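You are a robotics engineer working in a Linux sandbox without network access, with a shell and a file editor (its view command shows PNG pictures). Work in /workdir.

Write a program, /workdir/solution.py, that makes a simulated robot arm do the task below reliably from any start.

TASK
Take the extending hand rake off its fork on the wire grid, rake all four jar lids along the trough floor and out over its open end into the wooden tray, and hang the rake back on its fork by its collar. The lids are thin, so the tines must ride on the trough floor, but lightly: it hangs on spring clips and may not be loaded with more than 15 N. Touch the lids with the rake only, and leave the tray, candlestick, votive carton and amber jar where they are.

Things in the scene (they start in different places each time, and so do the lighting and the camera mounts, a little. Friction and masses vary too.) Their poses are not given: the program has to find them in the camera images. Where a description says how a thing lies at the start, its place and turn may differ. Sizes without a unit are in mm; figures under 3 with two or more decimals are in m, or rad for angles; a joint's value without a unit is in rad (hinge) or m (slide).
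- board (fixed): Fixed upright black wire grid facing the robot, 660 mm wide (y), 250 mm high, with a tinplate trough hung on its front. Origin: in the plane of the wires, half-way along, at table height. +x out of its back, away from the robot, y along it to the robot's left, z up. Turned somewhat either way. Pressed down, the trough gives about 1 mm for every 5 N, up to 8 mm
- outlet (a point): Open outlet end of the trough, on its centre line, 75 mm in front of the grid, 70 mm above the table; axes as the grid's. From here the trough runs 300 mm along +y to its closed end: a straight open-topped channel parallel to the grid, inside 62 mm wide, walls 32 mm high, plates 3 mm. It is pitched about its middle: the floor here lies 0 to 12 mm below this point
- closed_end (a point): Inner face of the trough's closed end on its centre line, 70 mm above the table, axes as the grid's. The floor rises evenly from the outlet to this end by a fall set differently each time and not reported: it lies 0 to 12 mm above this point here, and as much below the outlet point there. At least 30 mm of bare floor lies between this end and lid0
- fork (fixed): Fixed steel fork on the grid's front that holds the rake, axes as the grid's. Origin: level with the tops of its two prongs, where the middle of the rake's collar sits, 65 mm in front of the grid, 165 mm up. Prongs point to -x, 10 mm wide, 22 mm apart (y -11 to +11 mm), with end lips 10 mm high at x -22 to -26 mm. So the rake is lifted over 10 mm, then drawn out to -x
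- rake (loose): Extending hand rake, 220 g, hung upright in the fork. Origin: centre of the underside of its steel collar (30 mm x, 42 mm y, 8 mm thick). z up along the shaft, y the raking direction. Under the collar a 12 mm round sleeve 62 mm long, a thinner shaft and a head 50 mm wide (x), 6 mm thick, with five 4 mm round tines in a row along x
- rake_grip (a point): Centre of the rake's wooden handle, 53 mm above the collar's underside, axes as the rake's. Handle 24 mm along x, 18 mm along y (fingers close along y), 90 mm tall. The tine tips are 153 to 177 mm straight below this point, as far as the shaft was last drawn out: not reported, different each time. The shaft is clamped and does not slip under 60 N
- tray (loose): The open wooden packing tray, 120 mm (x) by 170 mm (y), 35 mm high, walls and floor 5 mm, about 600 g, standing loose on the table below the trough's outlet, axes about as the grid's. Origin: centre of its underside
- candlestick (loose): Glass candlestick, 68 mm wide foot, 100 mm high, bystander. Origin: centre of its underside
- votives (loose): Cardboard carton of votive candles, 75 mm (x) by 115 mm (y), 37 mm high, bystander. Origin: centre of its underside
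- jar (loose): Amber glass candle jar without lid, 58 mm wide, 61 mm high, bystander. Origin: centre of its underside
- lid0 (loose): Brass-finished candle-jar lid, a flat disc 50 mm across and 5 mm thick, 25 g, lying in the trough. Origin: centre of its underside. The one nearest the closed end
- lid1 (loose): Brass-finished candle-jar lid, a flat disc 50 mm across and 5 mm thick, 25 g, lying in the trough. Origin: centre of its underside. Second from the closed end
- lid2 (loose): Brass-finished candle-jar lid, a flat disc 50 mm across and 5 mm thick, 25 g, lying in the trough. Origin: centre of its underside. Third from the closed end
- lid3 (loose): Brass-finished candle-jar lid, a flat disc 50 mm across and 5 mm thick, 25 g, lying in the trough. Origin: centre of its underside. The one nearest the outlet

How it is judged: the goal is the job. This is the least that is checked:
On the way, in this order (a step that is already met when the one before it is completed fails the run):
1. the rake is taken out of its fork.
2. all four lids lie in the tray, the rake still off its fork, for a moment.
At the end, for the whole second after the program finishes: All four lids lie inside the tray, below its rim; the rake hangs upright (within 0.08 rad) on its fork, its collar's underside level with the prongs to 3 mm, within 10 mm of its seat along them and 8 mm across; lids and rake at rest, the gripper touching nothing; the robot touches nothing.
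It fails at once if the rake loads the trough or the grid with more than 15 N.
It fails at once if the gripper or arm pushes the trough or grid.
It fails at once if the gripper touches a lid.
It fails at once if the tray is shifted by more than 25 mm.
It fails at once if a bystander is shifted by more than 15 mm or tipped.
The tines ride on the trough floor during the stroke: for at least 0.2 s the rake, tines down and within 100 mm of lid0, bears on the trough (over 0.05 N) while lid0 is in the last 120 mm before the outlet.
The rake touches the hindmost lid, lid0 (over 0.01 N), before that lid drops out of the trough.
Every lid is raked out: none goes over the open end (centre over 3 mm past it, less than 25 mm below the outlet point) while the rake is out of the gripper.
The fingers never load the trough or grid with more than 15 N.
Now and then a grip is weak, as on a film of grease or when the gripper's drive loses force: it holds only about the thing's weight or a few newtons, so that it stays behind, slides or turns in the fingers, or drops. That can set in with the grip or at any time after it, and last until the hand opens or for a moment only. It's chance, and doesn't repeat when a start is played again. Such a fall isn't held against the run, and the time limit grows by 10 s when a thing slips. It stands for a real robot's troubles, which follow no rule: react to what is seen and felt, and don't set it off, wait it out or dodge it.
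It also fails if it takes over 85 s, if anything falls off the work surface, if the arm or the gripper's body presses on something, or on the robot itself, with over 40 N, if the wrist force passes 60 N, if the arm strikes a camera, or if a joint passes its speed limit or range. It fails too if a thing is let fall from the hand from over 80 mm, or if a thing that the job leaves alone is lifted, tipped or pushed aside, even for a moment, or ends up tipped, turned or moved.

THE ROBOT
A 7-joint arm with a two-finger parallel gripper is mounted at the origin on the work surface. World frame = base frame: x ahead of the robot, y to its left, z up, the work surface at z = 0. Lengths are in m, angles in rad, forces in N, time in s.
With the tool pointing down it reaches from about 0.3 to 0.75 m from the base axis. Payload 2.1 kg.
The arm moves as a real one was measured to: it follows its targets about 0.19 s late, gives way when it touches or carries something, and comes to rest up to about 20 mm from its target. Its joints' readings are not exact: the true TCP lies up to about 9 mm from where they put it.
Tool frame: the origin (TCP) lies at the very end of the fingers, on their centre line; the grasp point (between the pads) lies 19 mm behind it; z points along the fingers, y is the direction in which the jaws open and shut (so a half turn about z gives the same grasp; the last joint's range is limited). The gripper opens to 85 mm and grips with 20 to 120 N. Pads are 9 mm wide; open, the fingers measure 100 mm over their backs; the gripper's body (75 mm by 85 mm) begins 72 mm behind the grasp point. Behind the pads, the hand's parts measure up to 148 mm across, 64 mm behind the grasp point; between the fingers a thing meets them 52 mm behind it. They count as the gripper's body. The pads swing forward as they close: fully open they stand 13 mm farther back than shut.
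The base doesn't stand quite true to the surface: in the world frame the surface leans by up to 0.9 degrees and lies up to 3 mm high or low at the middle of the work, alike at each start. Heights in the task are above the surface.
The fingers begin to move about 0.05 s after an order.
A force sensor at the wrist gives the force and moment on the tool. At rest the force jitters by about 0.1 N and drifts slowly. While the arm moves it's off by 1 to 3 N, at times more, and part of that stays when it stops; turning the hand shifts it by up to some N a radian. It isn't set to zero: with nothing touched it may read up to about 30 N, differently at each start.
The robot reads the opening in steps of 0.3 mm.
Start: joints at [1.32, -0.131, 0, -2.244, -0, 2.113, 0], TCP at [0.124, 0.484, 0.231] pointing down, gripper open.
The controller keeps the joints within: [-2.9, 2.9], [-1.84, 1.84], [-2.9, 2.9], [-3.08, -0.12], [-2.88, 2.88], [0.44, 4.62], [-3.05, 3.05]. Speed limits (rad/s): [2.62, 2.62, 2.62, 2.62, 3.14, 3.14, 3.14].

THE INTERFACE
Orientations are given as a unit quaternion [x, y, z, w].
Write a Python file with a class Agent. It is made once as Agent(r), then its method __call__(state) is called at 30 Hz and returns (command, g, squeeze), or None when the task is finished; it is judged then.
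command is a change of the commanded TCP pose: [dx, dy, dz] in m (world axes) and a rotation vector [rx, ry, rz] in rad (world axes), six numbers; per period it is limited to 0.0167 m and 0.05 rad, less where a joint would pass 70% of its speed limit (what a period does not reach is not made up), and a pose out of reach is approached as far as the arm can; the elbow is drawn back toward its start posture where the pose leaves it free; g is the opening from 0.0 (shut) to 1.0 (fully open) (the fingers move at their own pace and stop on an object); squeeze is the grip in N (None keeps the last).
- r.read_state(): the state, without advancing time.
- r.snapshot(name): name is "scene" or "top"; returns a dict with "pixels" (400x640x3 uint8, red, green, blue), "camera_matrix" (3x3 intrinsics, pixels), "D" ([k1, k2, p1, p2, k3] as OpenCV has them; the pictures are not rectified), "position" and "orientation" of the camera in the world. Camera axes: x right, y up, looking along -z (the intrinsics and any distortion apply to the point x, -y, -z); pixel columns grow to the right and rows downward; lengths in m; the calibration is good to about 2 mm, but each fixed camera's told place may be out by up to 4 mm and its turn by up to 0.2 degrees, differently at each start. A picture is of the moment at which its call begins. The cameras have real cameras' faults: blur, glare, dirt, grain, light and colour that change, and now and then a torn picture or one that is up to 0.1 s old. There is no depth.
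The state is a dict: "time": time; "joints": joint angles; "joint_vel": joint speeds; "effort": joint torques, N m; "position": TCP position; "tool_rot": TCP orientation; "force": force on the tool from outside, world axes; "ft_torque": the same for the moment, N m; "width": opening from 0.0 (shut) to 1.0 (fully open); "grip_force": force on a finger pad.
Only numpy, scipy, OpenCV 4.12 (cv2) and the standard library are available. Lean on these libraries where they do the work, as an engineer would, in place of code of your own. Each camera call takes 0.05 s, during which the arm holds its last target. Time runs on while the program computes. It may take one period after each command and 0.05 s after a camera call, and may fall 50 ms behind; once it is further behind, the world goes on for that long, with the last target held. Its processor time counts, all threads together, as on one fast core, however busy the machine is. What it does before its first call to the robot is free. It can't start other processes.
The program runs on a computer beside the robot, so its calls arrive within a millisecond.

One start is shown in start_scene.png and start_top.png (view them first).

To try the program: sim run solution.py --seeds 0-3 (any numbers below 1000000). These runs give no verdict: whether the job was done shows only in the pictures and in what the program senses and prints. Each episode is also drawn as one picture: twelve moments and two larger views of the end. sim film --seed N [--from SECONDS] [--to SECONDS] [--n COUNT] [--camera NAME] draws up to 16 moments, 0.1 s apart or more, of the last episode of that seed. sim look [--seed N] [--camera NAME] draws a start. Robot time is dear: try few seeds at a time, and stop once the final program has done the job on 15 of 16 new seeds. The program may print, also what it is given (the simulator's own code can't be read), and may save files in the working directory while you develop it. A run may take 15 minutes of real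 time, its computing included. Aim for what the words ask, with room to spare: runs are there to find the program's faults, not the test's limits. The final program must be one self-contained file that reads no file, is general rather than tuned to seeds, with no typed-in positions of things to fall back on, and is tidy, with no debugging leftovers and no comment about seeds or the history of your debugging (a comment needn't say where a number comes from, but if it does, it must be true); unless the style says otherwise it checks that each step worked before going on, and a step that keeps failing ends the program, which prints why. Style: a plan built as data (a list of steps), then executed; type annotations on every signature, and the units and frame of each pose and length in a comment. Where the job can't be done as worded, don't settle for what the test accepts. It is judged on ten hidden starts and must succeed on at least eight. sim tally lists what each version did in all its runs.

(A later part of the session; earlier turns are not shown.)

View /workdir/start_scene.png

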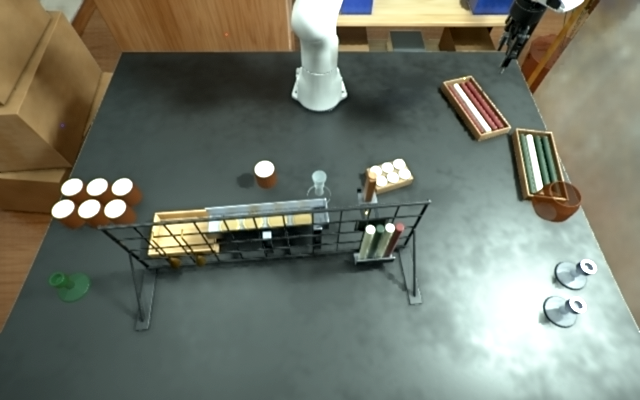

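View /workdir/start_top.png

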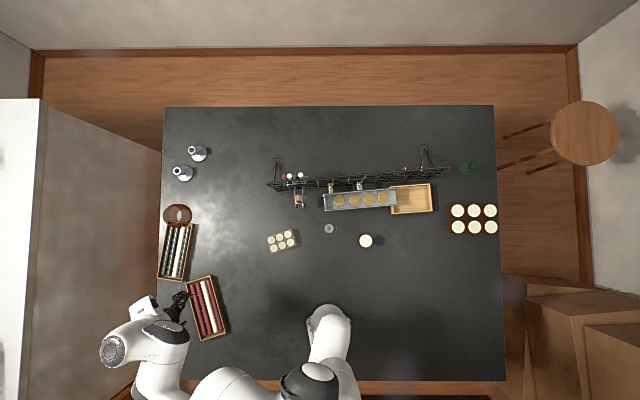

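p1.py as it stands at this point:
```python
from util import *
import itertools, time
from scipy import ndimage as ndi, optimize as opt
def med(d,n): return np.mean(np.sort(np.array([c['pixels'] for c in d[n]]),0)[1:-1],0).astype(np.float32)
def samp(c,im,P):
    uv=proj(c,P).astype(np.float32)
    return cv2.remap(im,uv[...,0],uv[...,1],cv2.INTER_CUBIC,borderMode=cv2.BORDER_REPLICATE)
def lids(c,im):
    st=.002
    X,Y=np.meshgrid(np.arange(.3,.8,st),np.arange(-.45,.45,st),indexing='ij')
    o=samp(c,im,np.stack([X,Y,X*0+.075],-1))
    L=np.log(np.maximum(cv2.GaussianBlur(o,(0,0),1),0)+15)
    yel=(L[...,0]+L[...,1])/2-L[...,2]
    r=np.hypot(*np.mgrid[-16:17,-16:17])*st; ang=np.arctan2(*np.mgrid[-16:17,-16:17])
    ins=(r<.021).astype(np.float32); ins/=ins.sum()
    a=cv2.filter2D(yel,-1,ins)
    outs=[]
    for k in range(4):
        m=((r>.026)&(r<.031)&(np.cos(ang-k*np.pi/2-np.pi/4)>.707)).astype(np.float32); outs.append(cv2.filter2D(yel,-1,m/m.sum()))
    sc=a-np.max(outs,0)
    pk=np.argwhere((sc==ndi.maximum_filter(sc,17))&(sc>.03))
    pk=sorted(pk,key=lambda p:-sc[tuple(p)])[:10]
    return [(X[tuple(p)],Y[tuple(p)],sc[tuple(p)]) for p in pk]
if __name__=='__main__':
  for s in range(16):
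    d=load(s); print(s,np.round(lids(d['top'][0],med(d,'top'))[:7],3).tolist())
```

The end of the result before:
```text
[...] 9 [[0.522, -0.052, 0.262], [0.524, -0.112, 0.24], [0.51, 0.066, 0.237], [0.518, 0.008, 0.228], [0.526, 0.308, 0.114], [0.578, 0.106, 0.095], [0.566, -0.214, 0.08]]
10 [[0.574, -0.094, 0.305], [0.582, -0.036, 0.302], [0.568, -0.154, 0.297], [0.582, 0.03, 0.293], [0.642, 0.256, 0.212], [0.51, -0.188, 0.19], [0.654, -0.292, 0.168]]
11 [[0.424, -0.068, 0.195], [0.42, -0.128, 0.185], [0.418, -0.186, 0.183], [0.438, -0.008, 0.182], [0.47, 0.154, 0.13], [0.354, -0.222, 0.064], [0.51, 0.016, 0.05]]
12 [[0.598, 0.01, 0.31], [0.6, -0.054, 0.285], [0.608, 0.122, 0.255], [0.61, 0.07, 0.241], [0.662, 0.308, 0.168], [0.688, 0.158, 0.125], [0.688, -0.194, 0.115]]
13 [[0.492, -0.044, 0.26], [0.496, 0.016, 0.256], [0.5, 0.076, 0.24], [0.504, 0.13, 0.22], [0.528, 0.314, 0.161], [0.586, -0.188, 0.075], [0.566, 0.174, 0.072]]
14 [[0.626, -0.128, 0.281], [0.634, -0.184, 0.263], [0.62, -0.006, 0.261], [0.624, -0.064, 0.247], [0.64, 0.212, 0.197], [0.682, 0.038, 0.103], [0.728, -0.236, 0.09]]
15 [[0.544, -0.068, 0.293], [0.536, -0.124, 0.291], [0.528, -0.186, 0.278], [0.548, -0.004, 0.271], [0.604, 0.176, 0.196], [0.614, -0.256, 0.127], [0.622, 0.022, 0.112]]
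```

```bash
cd /workdir; cat > p2.py <<'E'
from p1 import *
def frame(p,L):
    L=np.asarray(L,float); c,s=np.cos(p[2]),np.sin(p[2])
    return np.stack([p[0]+c*L[...,0]-s*L[...,1],p[1]+s*L[...,0]+c*L[...,1],L[...,2]],-1)
def row(c):
    c=np.array(c); best=None
    for q in itertools.combinations(range(len(c)),4):
        p=c[list(q)]; p=p[np.argsort(-p[:,1])]
        g=np.linalg.norm(np.diff(p[:,:2],axis=0),axis=1)
        k=np.polyfit(p[:,1],p[:,0],1)
        if g.min()<.044 or g.max()>.08 or abs(k[0])>.45 or np.abs(np.polyval(k,p[:,1])-p[:,0]).max()>.012: continue
        if best is None or p[:,2].sum()>best[0]: best=(p[:,2].sum(),p,k)
    return best[1],best[2]
def bil(c,im,P):
    uv=proj(c,P); return ndi.map_coordinates(im,[uv[...,1],uv[...,0]],order=1,mode='nearest')
def trough(c,im,p0):
    g=np.log(cv2.GaussianBlur(im.mean(2),(0,0),.6)+15)
    ys=np.linspace(-.12,.145,60); xs=np.linspace(-.028,.028,12)
    def line(x,y,z): return np.stack(np.broadcast_arrays(x,y,z),-1)
    zr=lambda y:.102+.04*y
    def side(p):
        t=0
        for sg in (-1,1):
            f=lambda o: bil(c,g,frame(p,line(sg*(.0325+o),ys,zr(ys))))
            t+=np.mean(f(0)-.5*f(.005)-.5*f(-.005))
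        return t
    def end(p):
        f=lambda o: bil(c,g,frame(p,line(xs,.1515+o,.108)))
        return np.mean(f(0)-.7*f(.006)-.3*f(-.005))
    best=max(((side(q),q) for q in ([p0[0]+a,p0[1],p0[2]+b] for a in np.arange(-.01,.0101,.002) for b in np.arange(-.09,.091,.01))),key=lambda t:t[0])[1]
    best=max(([*frame(best,[0,a,0])[:2],best[2]] for a in np.arange(-.03,.0301,.001)),key=end)
    r=opt.minimize(lambda p:-side(p)-end(p),best,method='Nelder-Mead',options=dict(initial_simplex=np.array(best)+np.vstack([np.zeros(3),np.diag([.001,.001,.005])]),xatol=1e-4,fatol=1e-4))
    return r.x,side(r.x),end(r.x)
if __name__=='__main__':
  ims=[];ims2=[];res={}
  for s in range(16):
    d=load(s); c=d['top'][0]; im=med(d,'top')
    p,k=row(lids(c,im)); p0=[*p[:,:2].mean(0),-np.arctan(k[0])]; p0[1]+=.01
    t,a,b=trough(c,im,p0); res[s]=t
    print(s,np.round(t,4),np.round(t-p0,3),round(a,2),round(b,2),'lid y',np.round((p[:,:2]-t[:2])@[-np.sin(t[2]),np.cos(t[2])],3))
    X,Y=np.meshgrid(np.arange(.1,-.08,-.001),np.arange(.42,-.34,-.001),indexing='ij')
    o=samp(c,im,frame(t,np.stack([X,Y,X*0+.102],-1))); o=o*(110/o.mean())**.7
    for x in (-.0325,.0325):
        for y in (-.15,.1515): cv2.circle(o,(int((.42-y)*1000),int((.1-x)*1000)),2,(255,0,0),-1)
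    ims.append(o)
    X,Y=np.meshgrid(np.arange(.06,-.06,-.0005),np.arange(.39,.21,-.0005),indexing='ij')
    ims2.append(np.vstack([samp(d[n][0],med(d,n),frame(t,np.stack([X,Y,X*0+.173],-1))) for n in ('top','scene')]))
  pickle.dump(res,open('tr.pkl','wb'))
  save('pics/a.png',np.vstack([np.hstack(ims[i*2:i*2+2]) for i in range(8)]))
  save('pics/b.png',np.vstack([np.hstack(ims2[i*4:i*4+4]) for i in range(4)]))
E
python3 p2.py
```

View /workdir/pics/a.png

View /workdir/pics/b.png

```text
0 [ 0.5484  0.0598 -0.1178] [ 0.001 -0.007 -0.041] 0.3 0.14 lid y [ 0.087  0.028 -0.036 -0.092]
1 [ 0.6279 -0.0617  0.1088] [ 0.001 -0.006 -0.001] 0.71 0.18 lid y [ 0.084  0.026 -0.031 -0.094]
2 [ 0.6039 -0.0716 -0.0946] [-0.    -0.007 -0.001] 0.53 0.46 lid y [ 0.082  0.032 -0.031 -0.097]
3 [0.5307 0.0125 0.0309] [-0.002 -0.004  0.011] 0.58 0.36 lid y [ 0.084  0.023 -0.035 -0.099]
4 [ 0.5499 -0.0922 -0.098 ] [-0.001 -0.008 -0.019] 0.44 0.37 lid y [ 0.088  0.029 -0.032 -0.094]
5 [ 0.5152 -0.1027 -0.0489] [-0.002 -0.008 -0.008] 0.61 0.27 lid y [ 0.081  0.031 -0.029 -0.089]
6 [ 0.503   0.0296 -0.027 ] [-0.001 -0.005 -0.013] 0.62 0.35 lid y [ 0.087  0.024 -0.034 -0.096]
7 [ 0.5799  0.0239 -0.0593] [ 0.001 -0.008 -0.012] 0.53 0.34 lid y [ 0.09   0.026 -0.034 -0.092]
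8 [0.5297 0.0229 0.0705] [ 0.003 -0.005  0.018] 0.52 0.48 lid y [ 0.087  0.023 -0.037 -0.093]
9 [ 0.5163 -0.0226  0.064 ] [-0.002 -0.01  -0.013] 0.54 0.44 lid y [ 0.089  0.03  -0.03  -0.09 ]
10 [ 0.5772 -0.0593 -0.0871] [ 0.001 -0.006 -0.006] 0.47 0.4 lid y [ 0.089  0.024 -0.035 -0.095]
11 [ 0.4256 -0.0939 -0.1072] [ 0.001 -0.006  0.   ] 0.33 0.3 lid y [ 0.087  0.026 -0.034 -0.092]
12 [ 0.6034  0.0396 -0.077 ] [-0.001 -0.007 -0.016] 0.68 0.59 lid y [ 0.082  0.031 -0.03  -0.094]
13 [ 0.4956  0.0449 -0.0607] [-0.002 -0.01   0.008] 0.53 0.36 lid y [ 0.085  0.031 -0.029 -0.089]
14 [ 0.6219 -0.0902  0.0879] [-0.004 -0.005  0.015] 0.52 0.57 lid y [ 0.084  0.026 -0.038 -0.094]
15 [ 0.5367 -0.0927 -0.1112] [-0.002 -0.007  0.001] 0.56 0.54 lid y [ 0.089  0.025 -0.031 -0.094]
```

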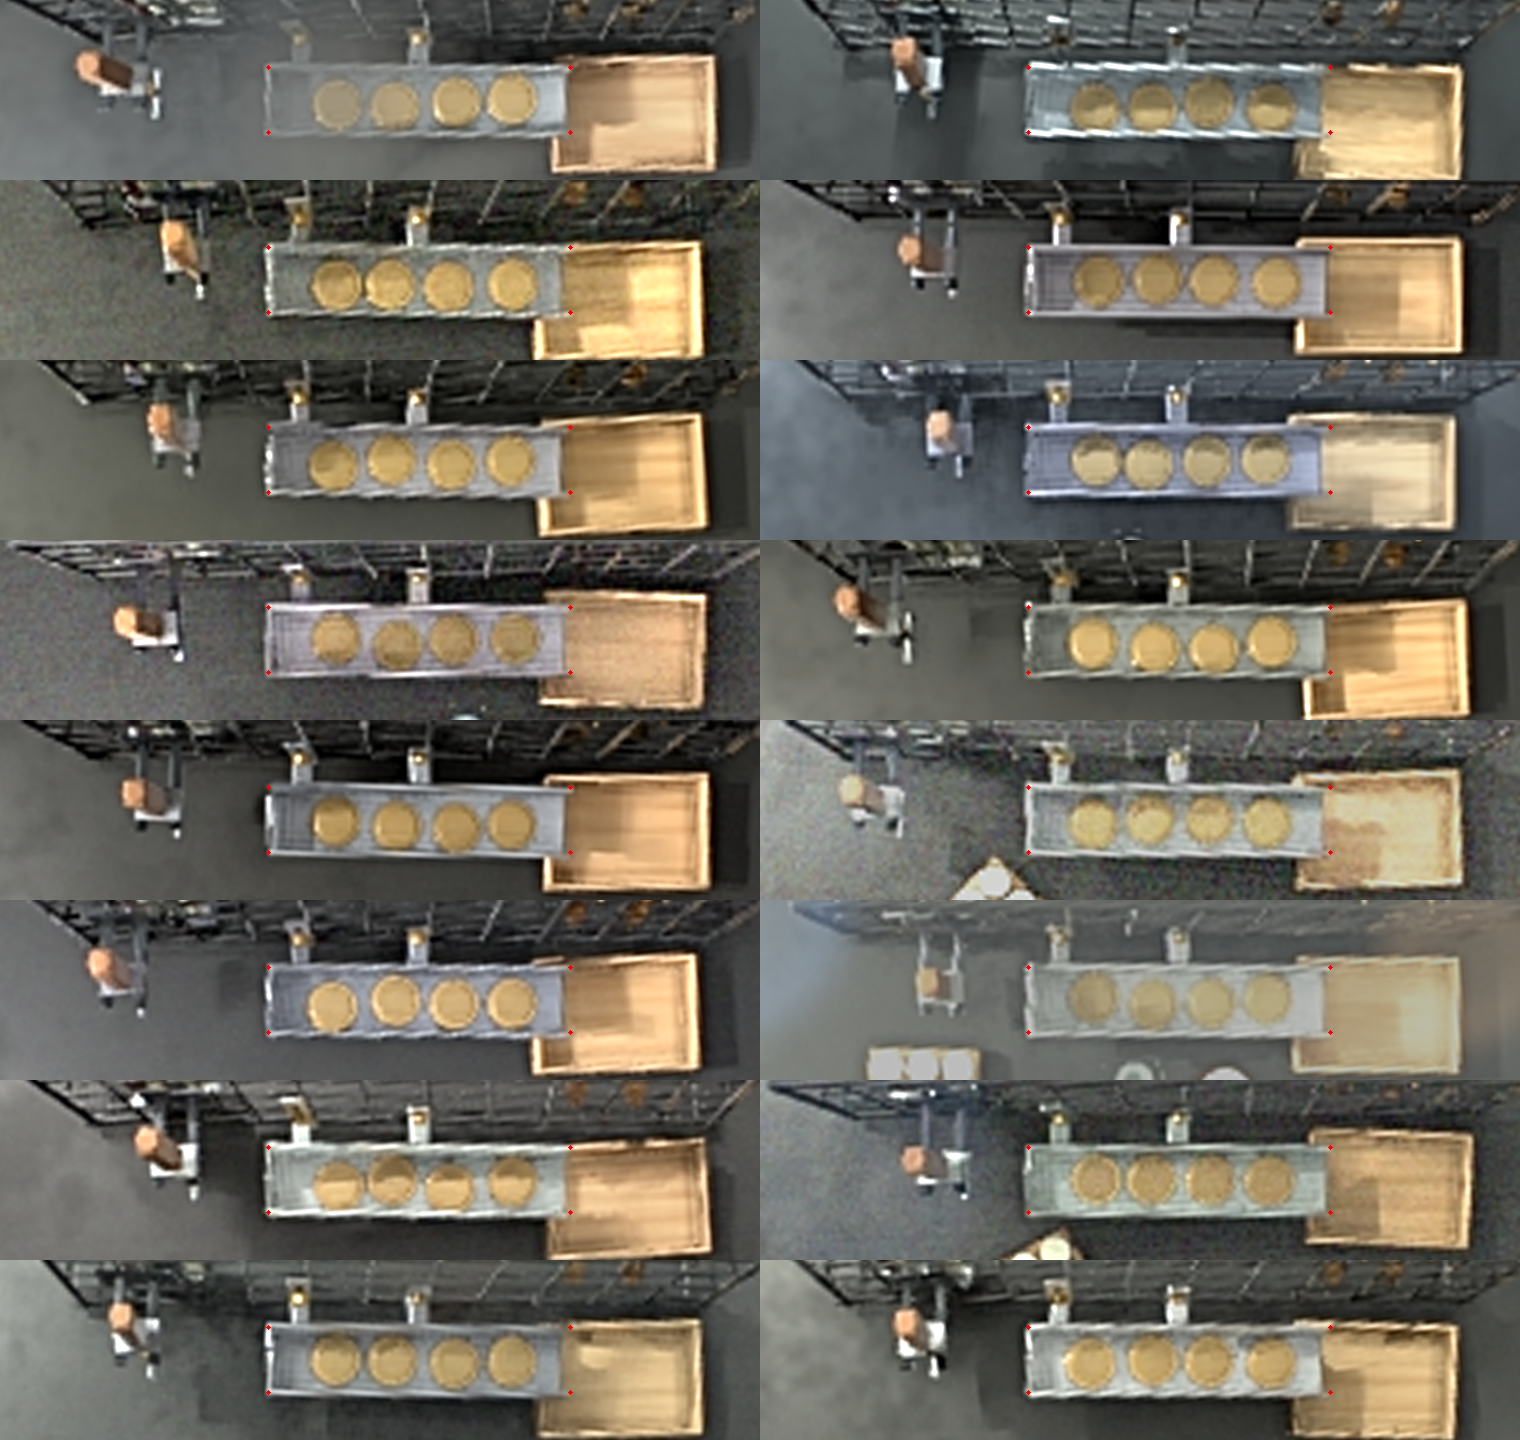

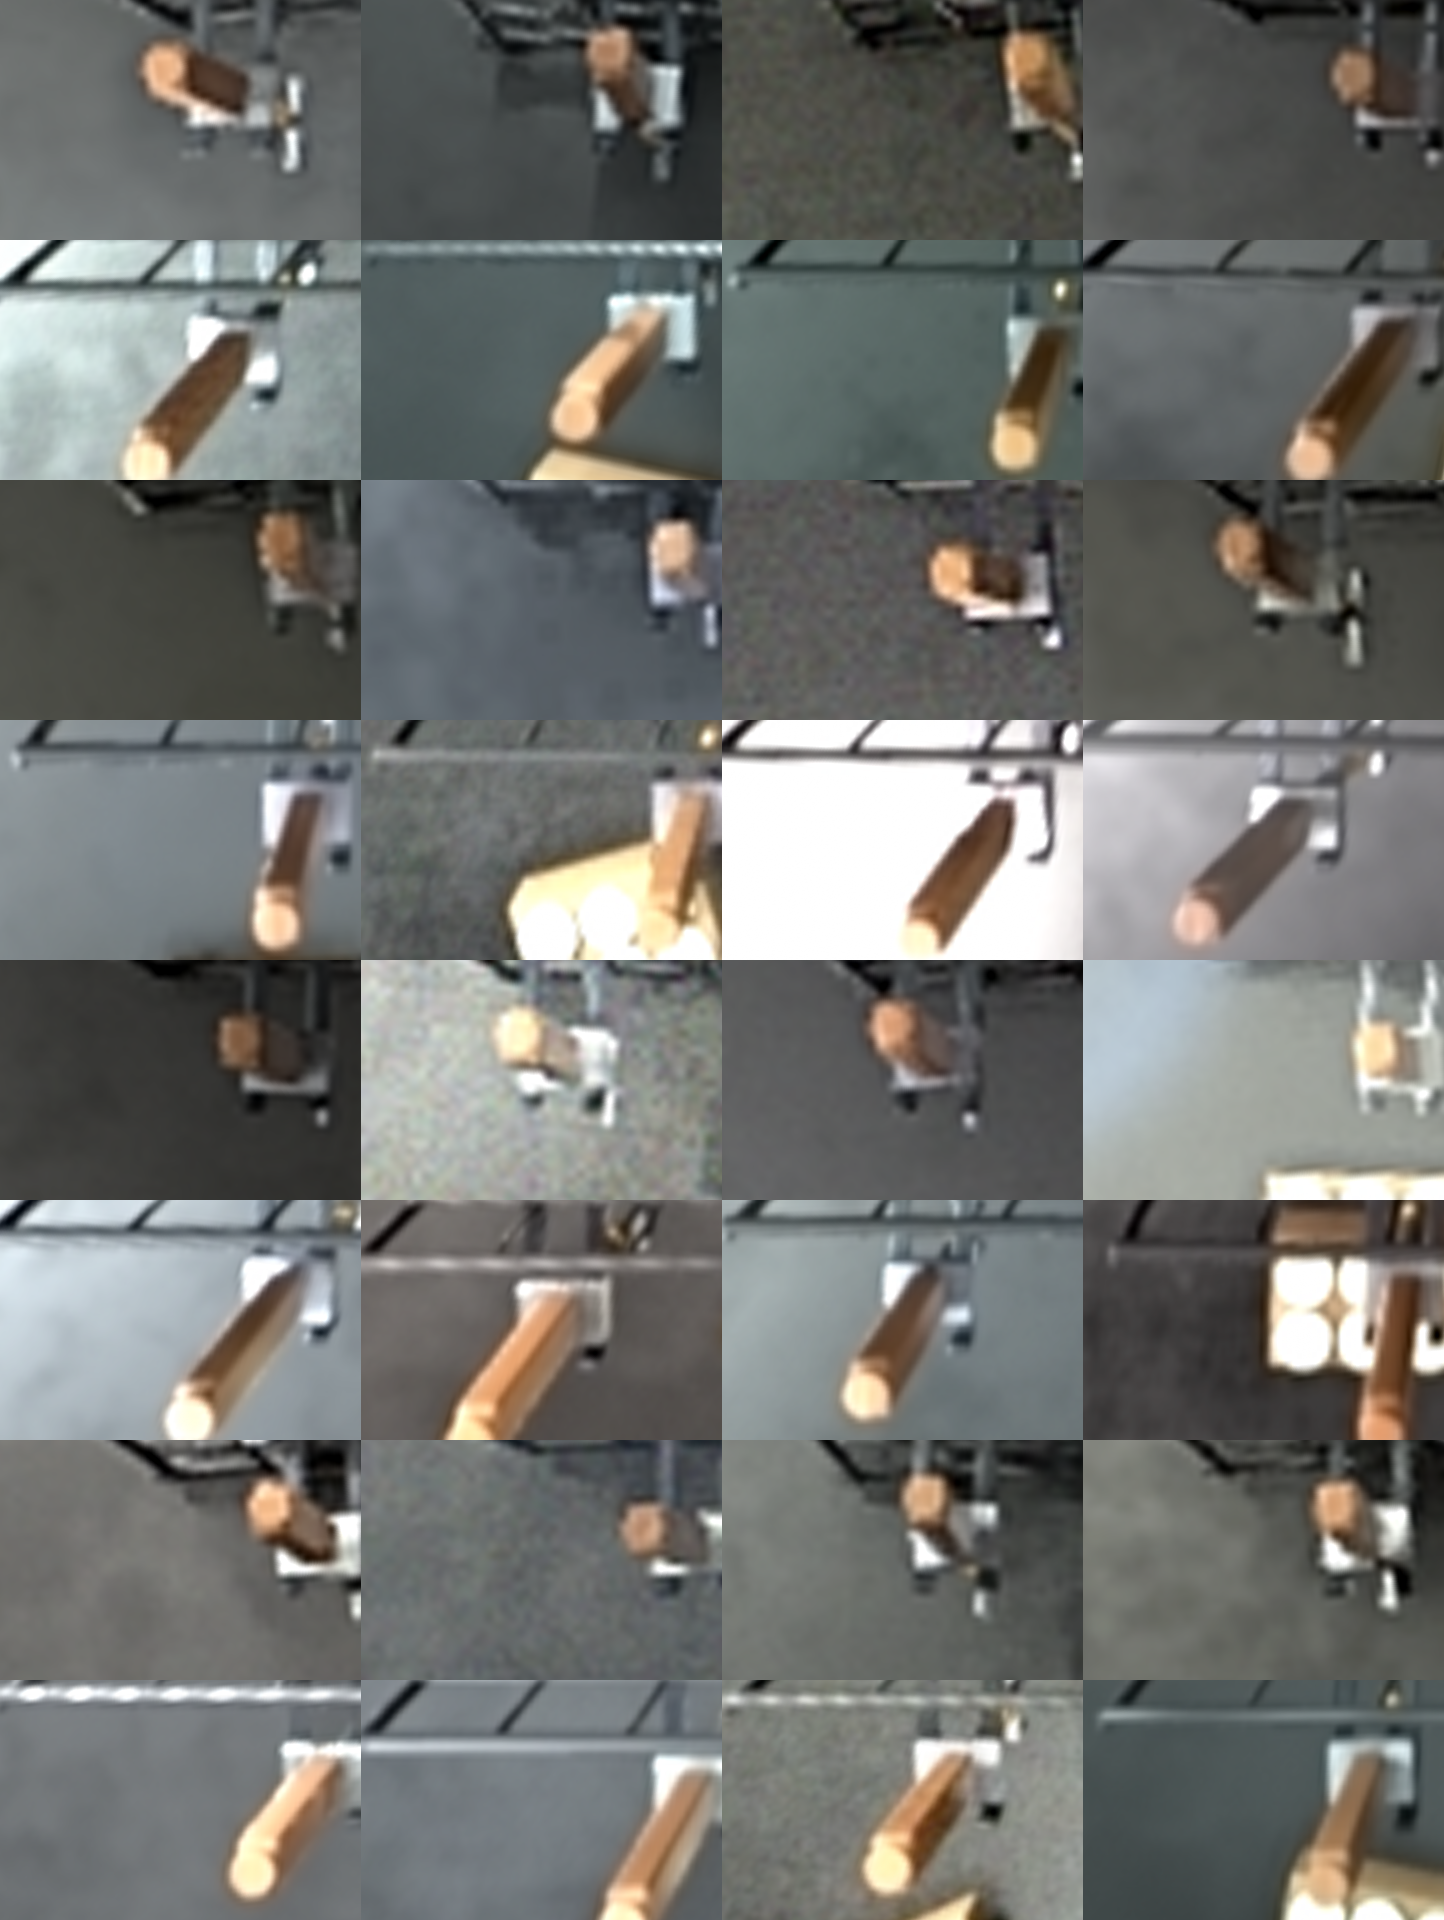

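```bash
cd /workdir; cat > p3.py <<'E'
from p2 import *
res=pickle.load(open('tr.pkl','rb'))
def wood(im):
    L=np.log(cv2.GaussianBlur(im,(0,0),.6)+15); return L[...,0]-L[...,2]*.5-L[...,1]*.5
BOX=np.array([[x,y,z] for x in(-.012,.012) for y in(-.009,.009) for z in (.173,.263)]+[[.010*np.cos(a),.010*np.sin(a),.273] for a in np.arange(0,6.28,.785)])
def outline(c,t,x,y):
    uv=proj(c,frame(t,BOX+[x,y,0])).astype(np.float32)
    h=cv2.convexHull(uv)[:,0]; h=np.vstack([h,h[:1]])
    s=np.r_[0,np.cumsum(np.linalg.norm(np.diff(h,axis=0),axis=1))]
    u=np.linspace(0,s[-1],60,endpoint=False)
    p=np.stack([np.interp(u,s,h[:,k]) for k in (0,1)],-1)
    tn=np.roll(p,-1,0)-np.roll(p,1,0); n=np.stack([tn[:,1],-tn[:,0]],-1); n/=np.linalg.norm(n,axis=1)[:,None]
    return p,n
def score(c,w,t,x,y):
    p,n=outline(c,t,x,y)
    f=lambda q: ndi.map_coordinates(w,q.T[::-1],order=1)
    return np.mean(np.tanh((f(p-1.2*n)-f(p+1.2*n))/.25))
if __name__=='__main__':
  ims=[]
  for s in range(16):
    d=load(s); t=res[s]; out=[]; col=[]
    for n in ('top','scene'):
        c=d[n][0]; im=med(d,n); w=wood(im)
        q=max(((x,y) for x in np.arange(-.004,.025,.003) for y in np.arange(.18,.36,.003)),key=lambda q:score(c,w,t,*q))
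        r=opt.minimize(lambda q:-score(c,w,t,*q),q,method='Nelder-Mead',options=dict(initial_simplex=np.array(q)+np.vstack([np.zeros(2),np.eye(2)*.002]),xatol=1e-4,fatol=1e-4))
        out+=[*(r.x*1000),-r.fun*100]
        p,_=outline(c,t,*r.x); m=p.mean(0).astype(int)-22
        z=cv2.resize(np.hstack([im[m[1]:m[1]+44,m[0]:m[0]+44]]),None,fx=5,fy=5,interpolation=cv2.INTER_CUBIC)
        for a in p: cv2.circle(z,tuple(((a-m+.5)*5).astype(int).tolist()),1,(0,255,0),-1)
        col.append(z)
    ims.append(np.hstack(col))
    print(s,np.round(out,1), np.round(np.array(out[3:5])-out[:2],1))
  save('pics/a.png',np.vstack([np.hstack(ims[i*4:i*4+4]) for i in range(4)]))
E
python3 p3.py
```

View /workdir/pics/a.png

```text
0 [ 14.4 277.8  73.7   0.5 275.9  46.9] [-13.9  -2. ]
1 [ 15.  254.1  68.9  14.  248.6  55.7] [-1.  -5.5]
2 [ 15.6 227.4  74.7   3.2 224.6  60.1] [-12.4  -2.8]
3 [ 14.  235.   64.4   7.2 236.6  52.6] [-6.8  1.6]
4 [ 19.  239.7  64.1  -1.8 239.4  41.7] [-20.8  -0.4]
5 [ 19.7 227.3  66.5  16.3 223.7  45.2] [-3.4 -3.7]
6 [ 10.3 250.6  71.3   5.2 253.9  41.2] [-5.2  3.2]
7 [ 12.8 285.9  63.2  10.1 286.6  23.1] [-2.7  0.7]
8 [ 12.3 250.1  60.1   9.1 248.9  39.2] [-3.1 -1.2]
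9 [ 14.3 292.7  40.    1.3 295.7  47. ] [-13.   3.]
10 [ 15.1 286.6  67.9  10.4 288.9  47.9] [-4.7  2.4]
11 [ 13.1 235.2  48.7   8.8 228.7  58.7] [-4.3 -6.5]
12 [ 12.2 233.1  71.6  10.2 231.1  49.4] [-1.9 -1.9]
13 [ 10.3 226.7  53.8   0.7 225.4  48.1] [-9.7 -1.3]
14 [ 17.9 277.3  56.4  10.8 276.3  50.7] [-7.2 -1.1]
15 [ 17.3 253.5  63.7  18.4 247.4  47.2] [ 1.1 -6.1]
```

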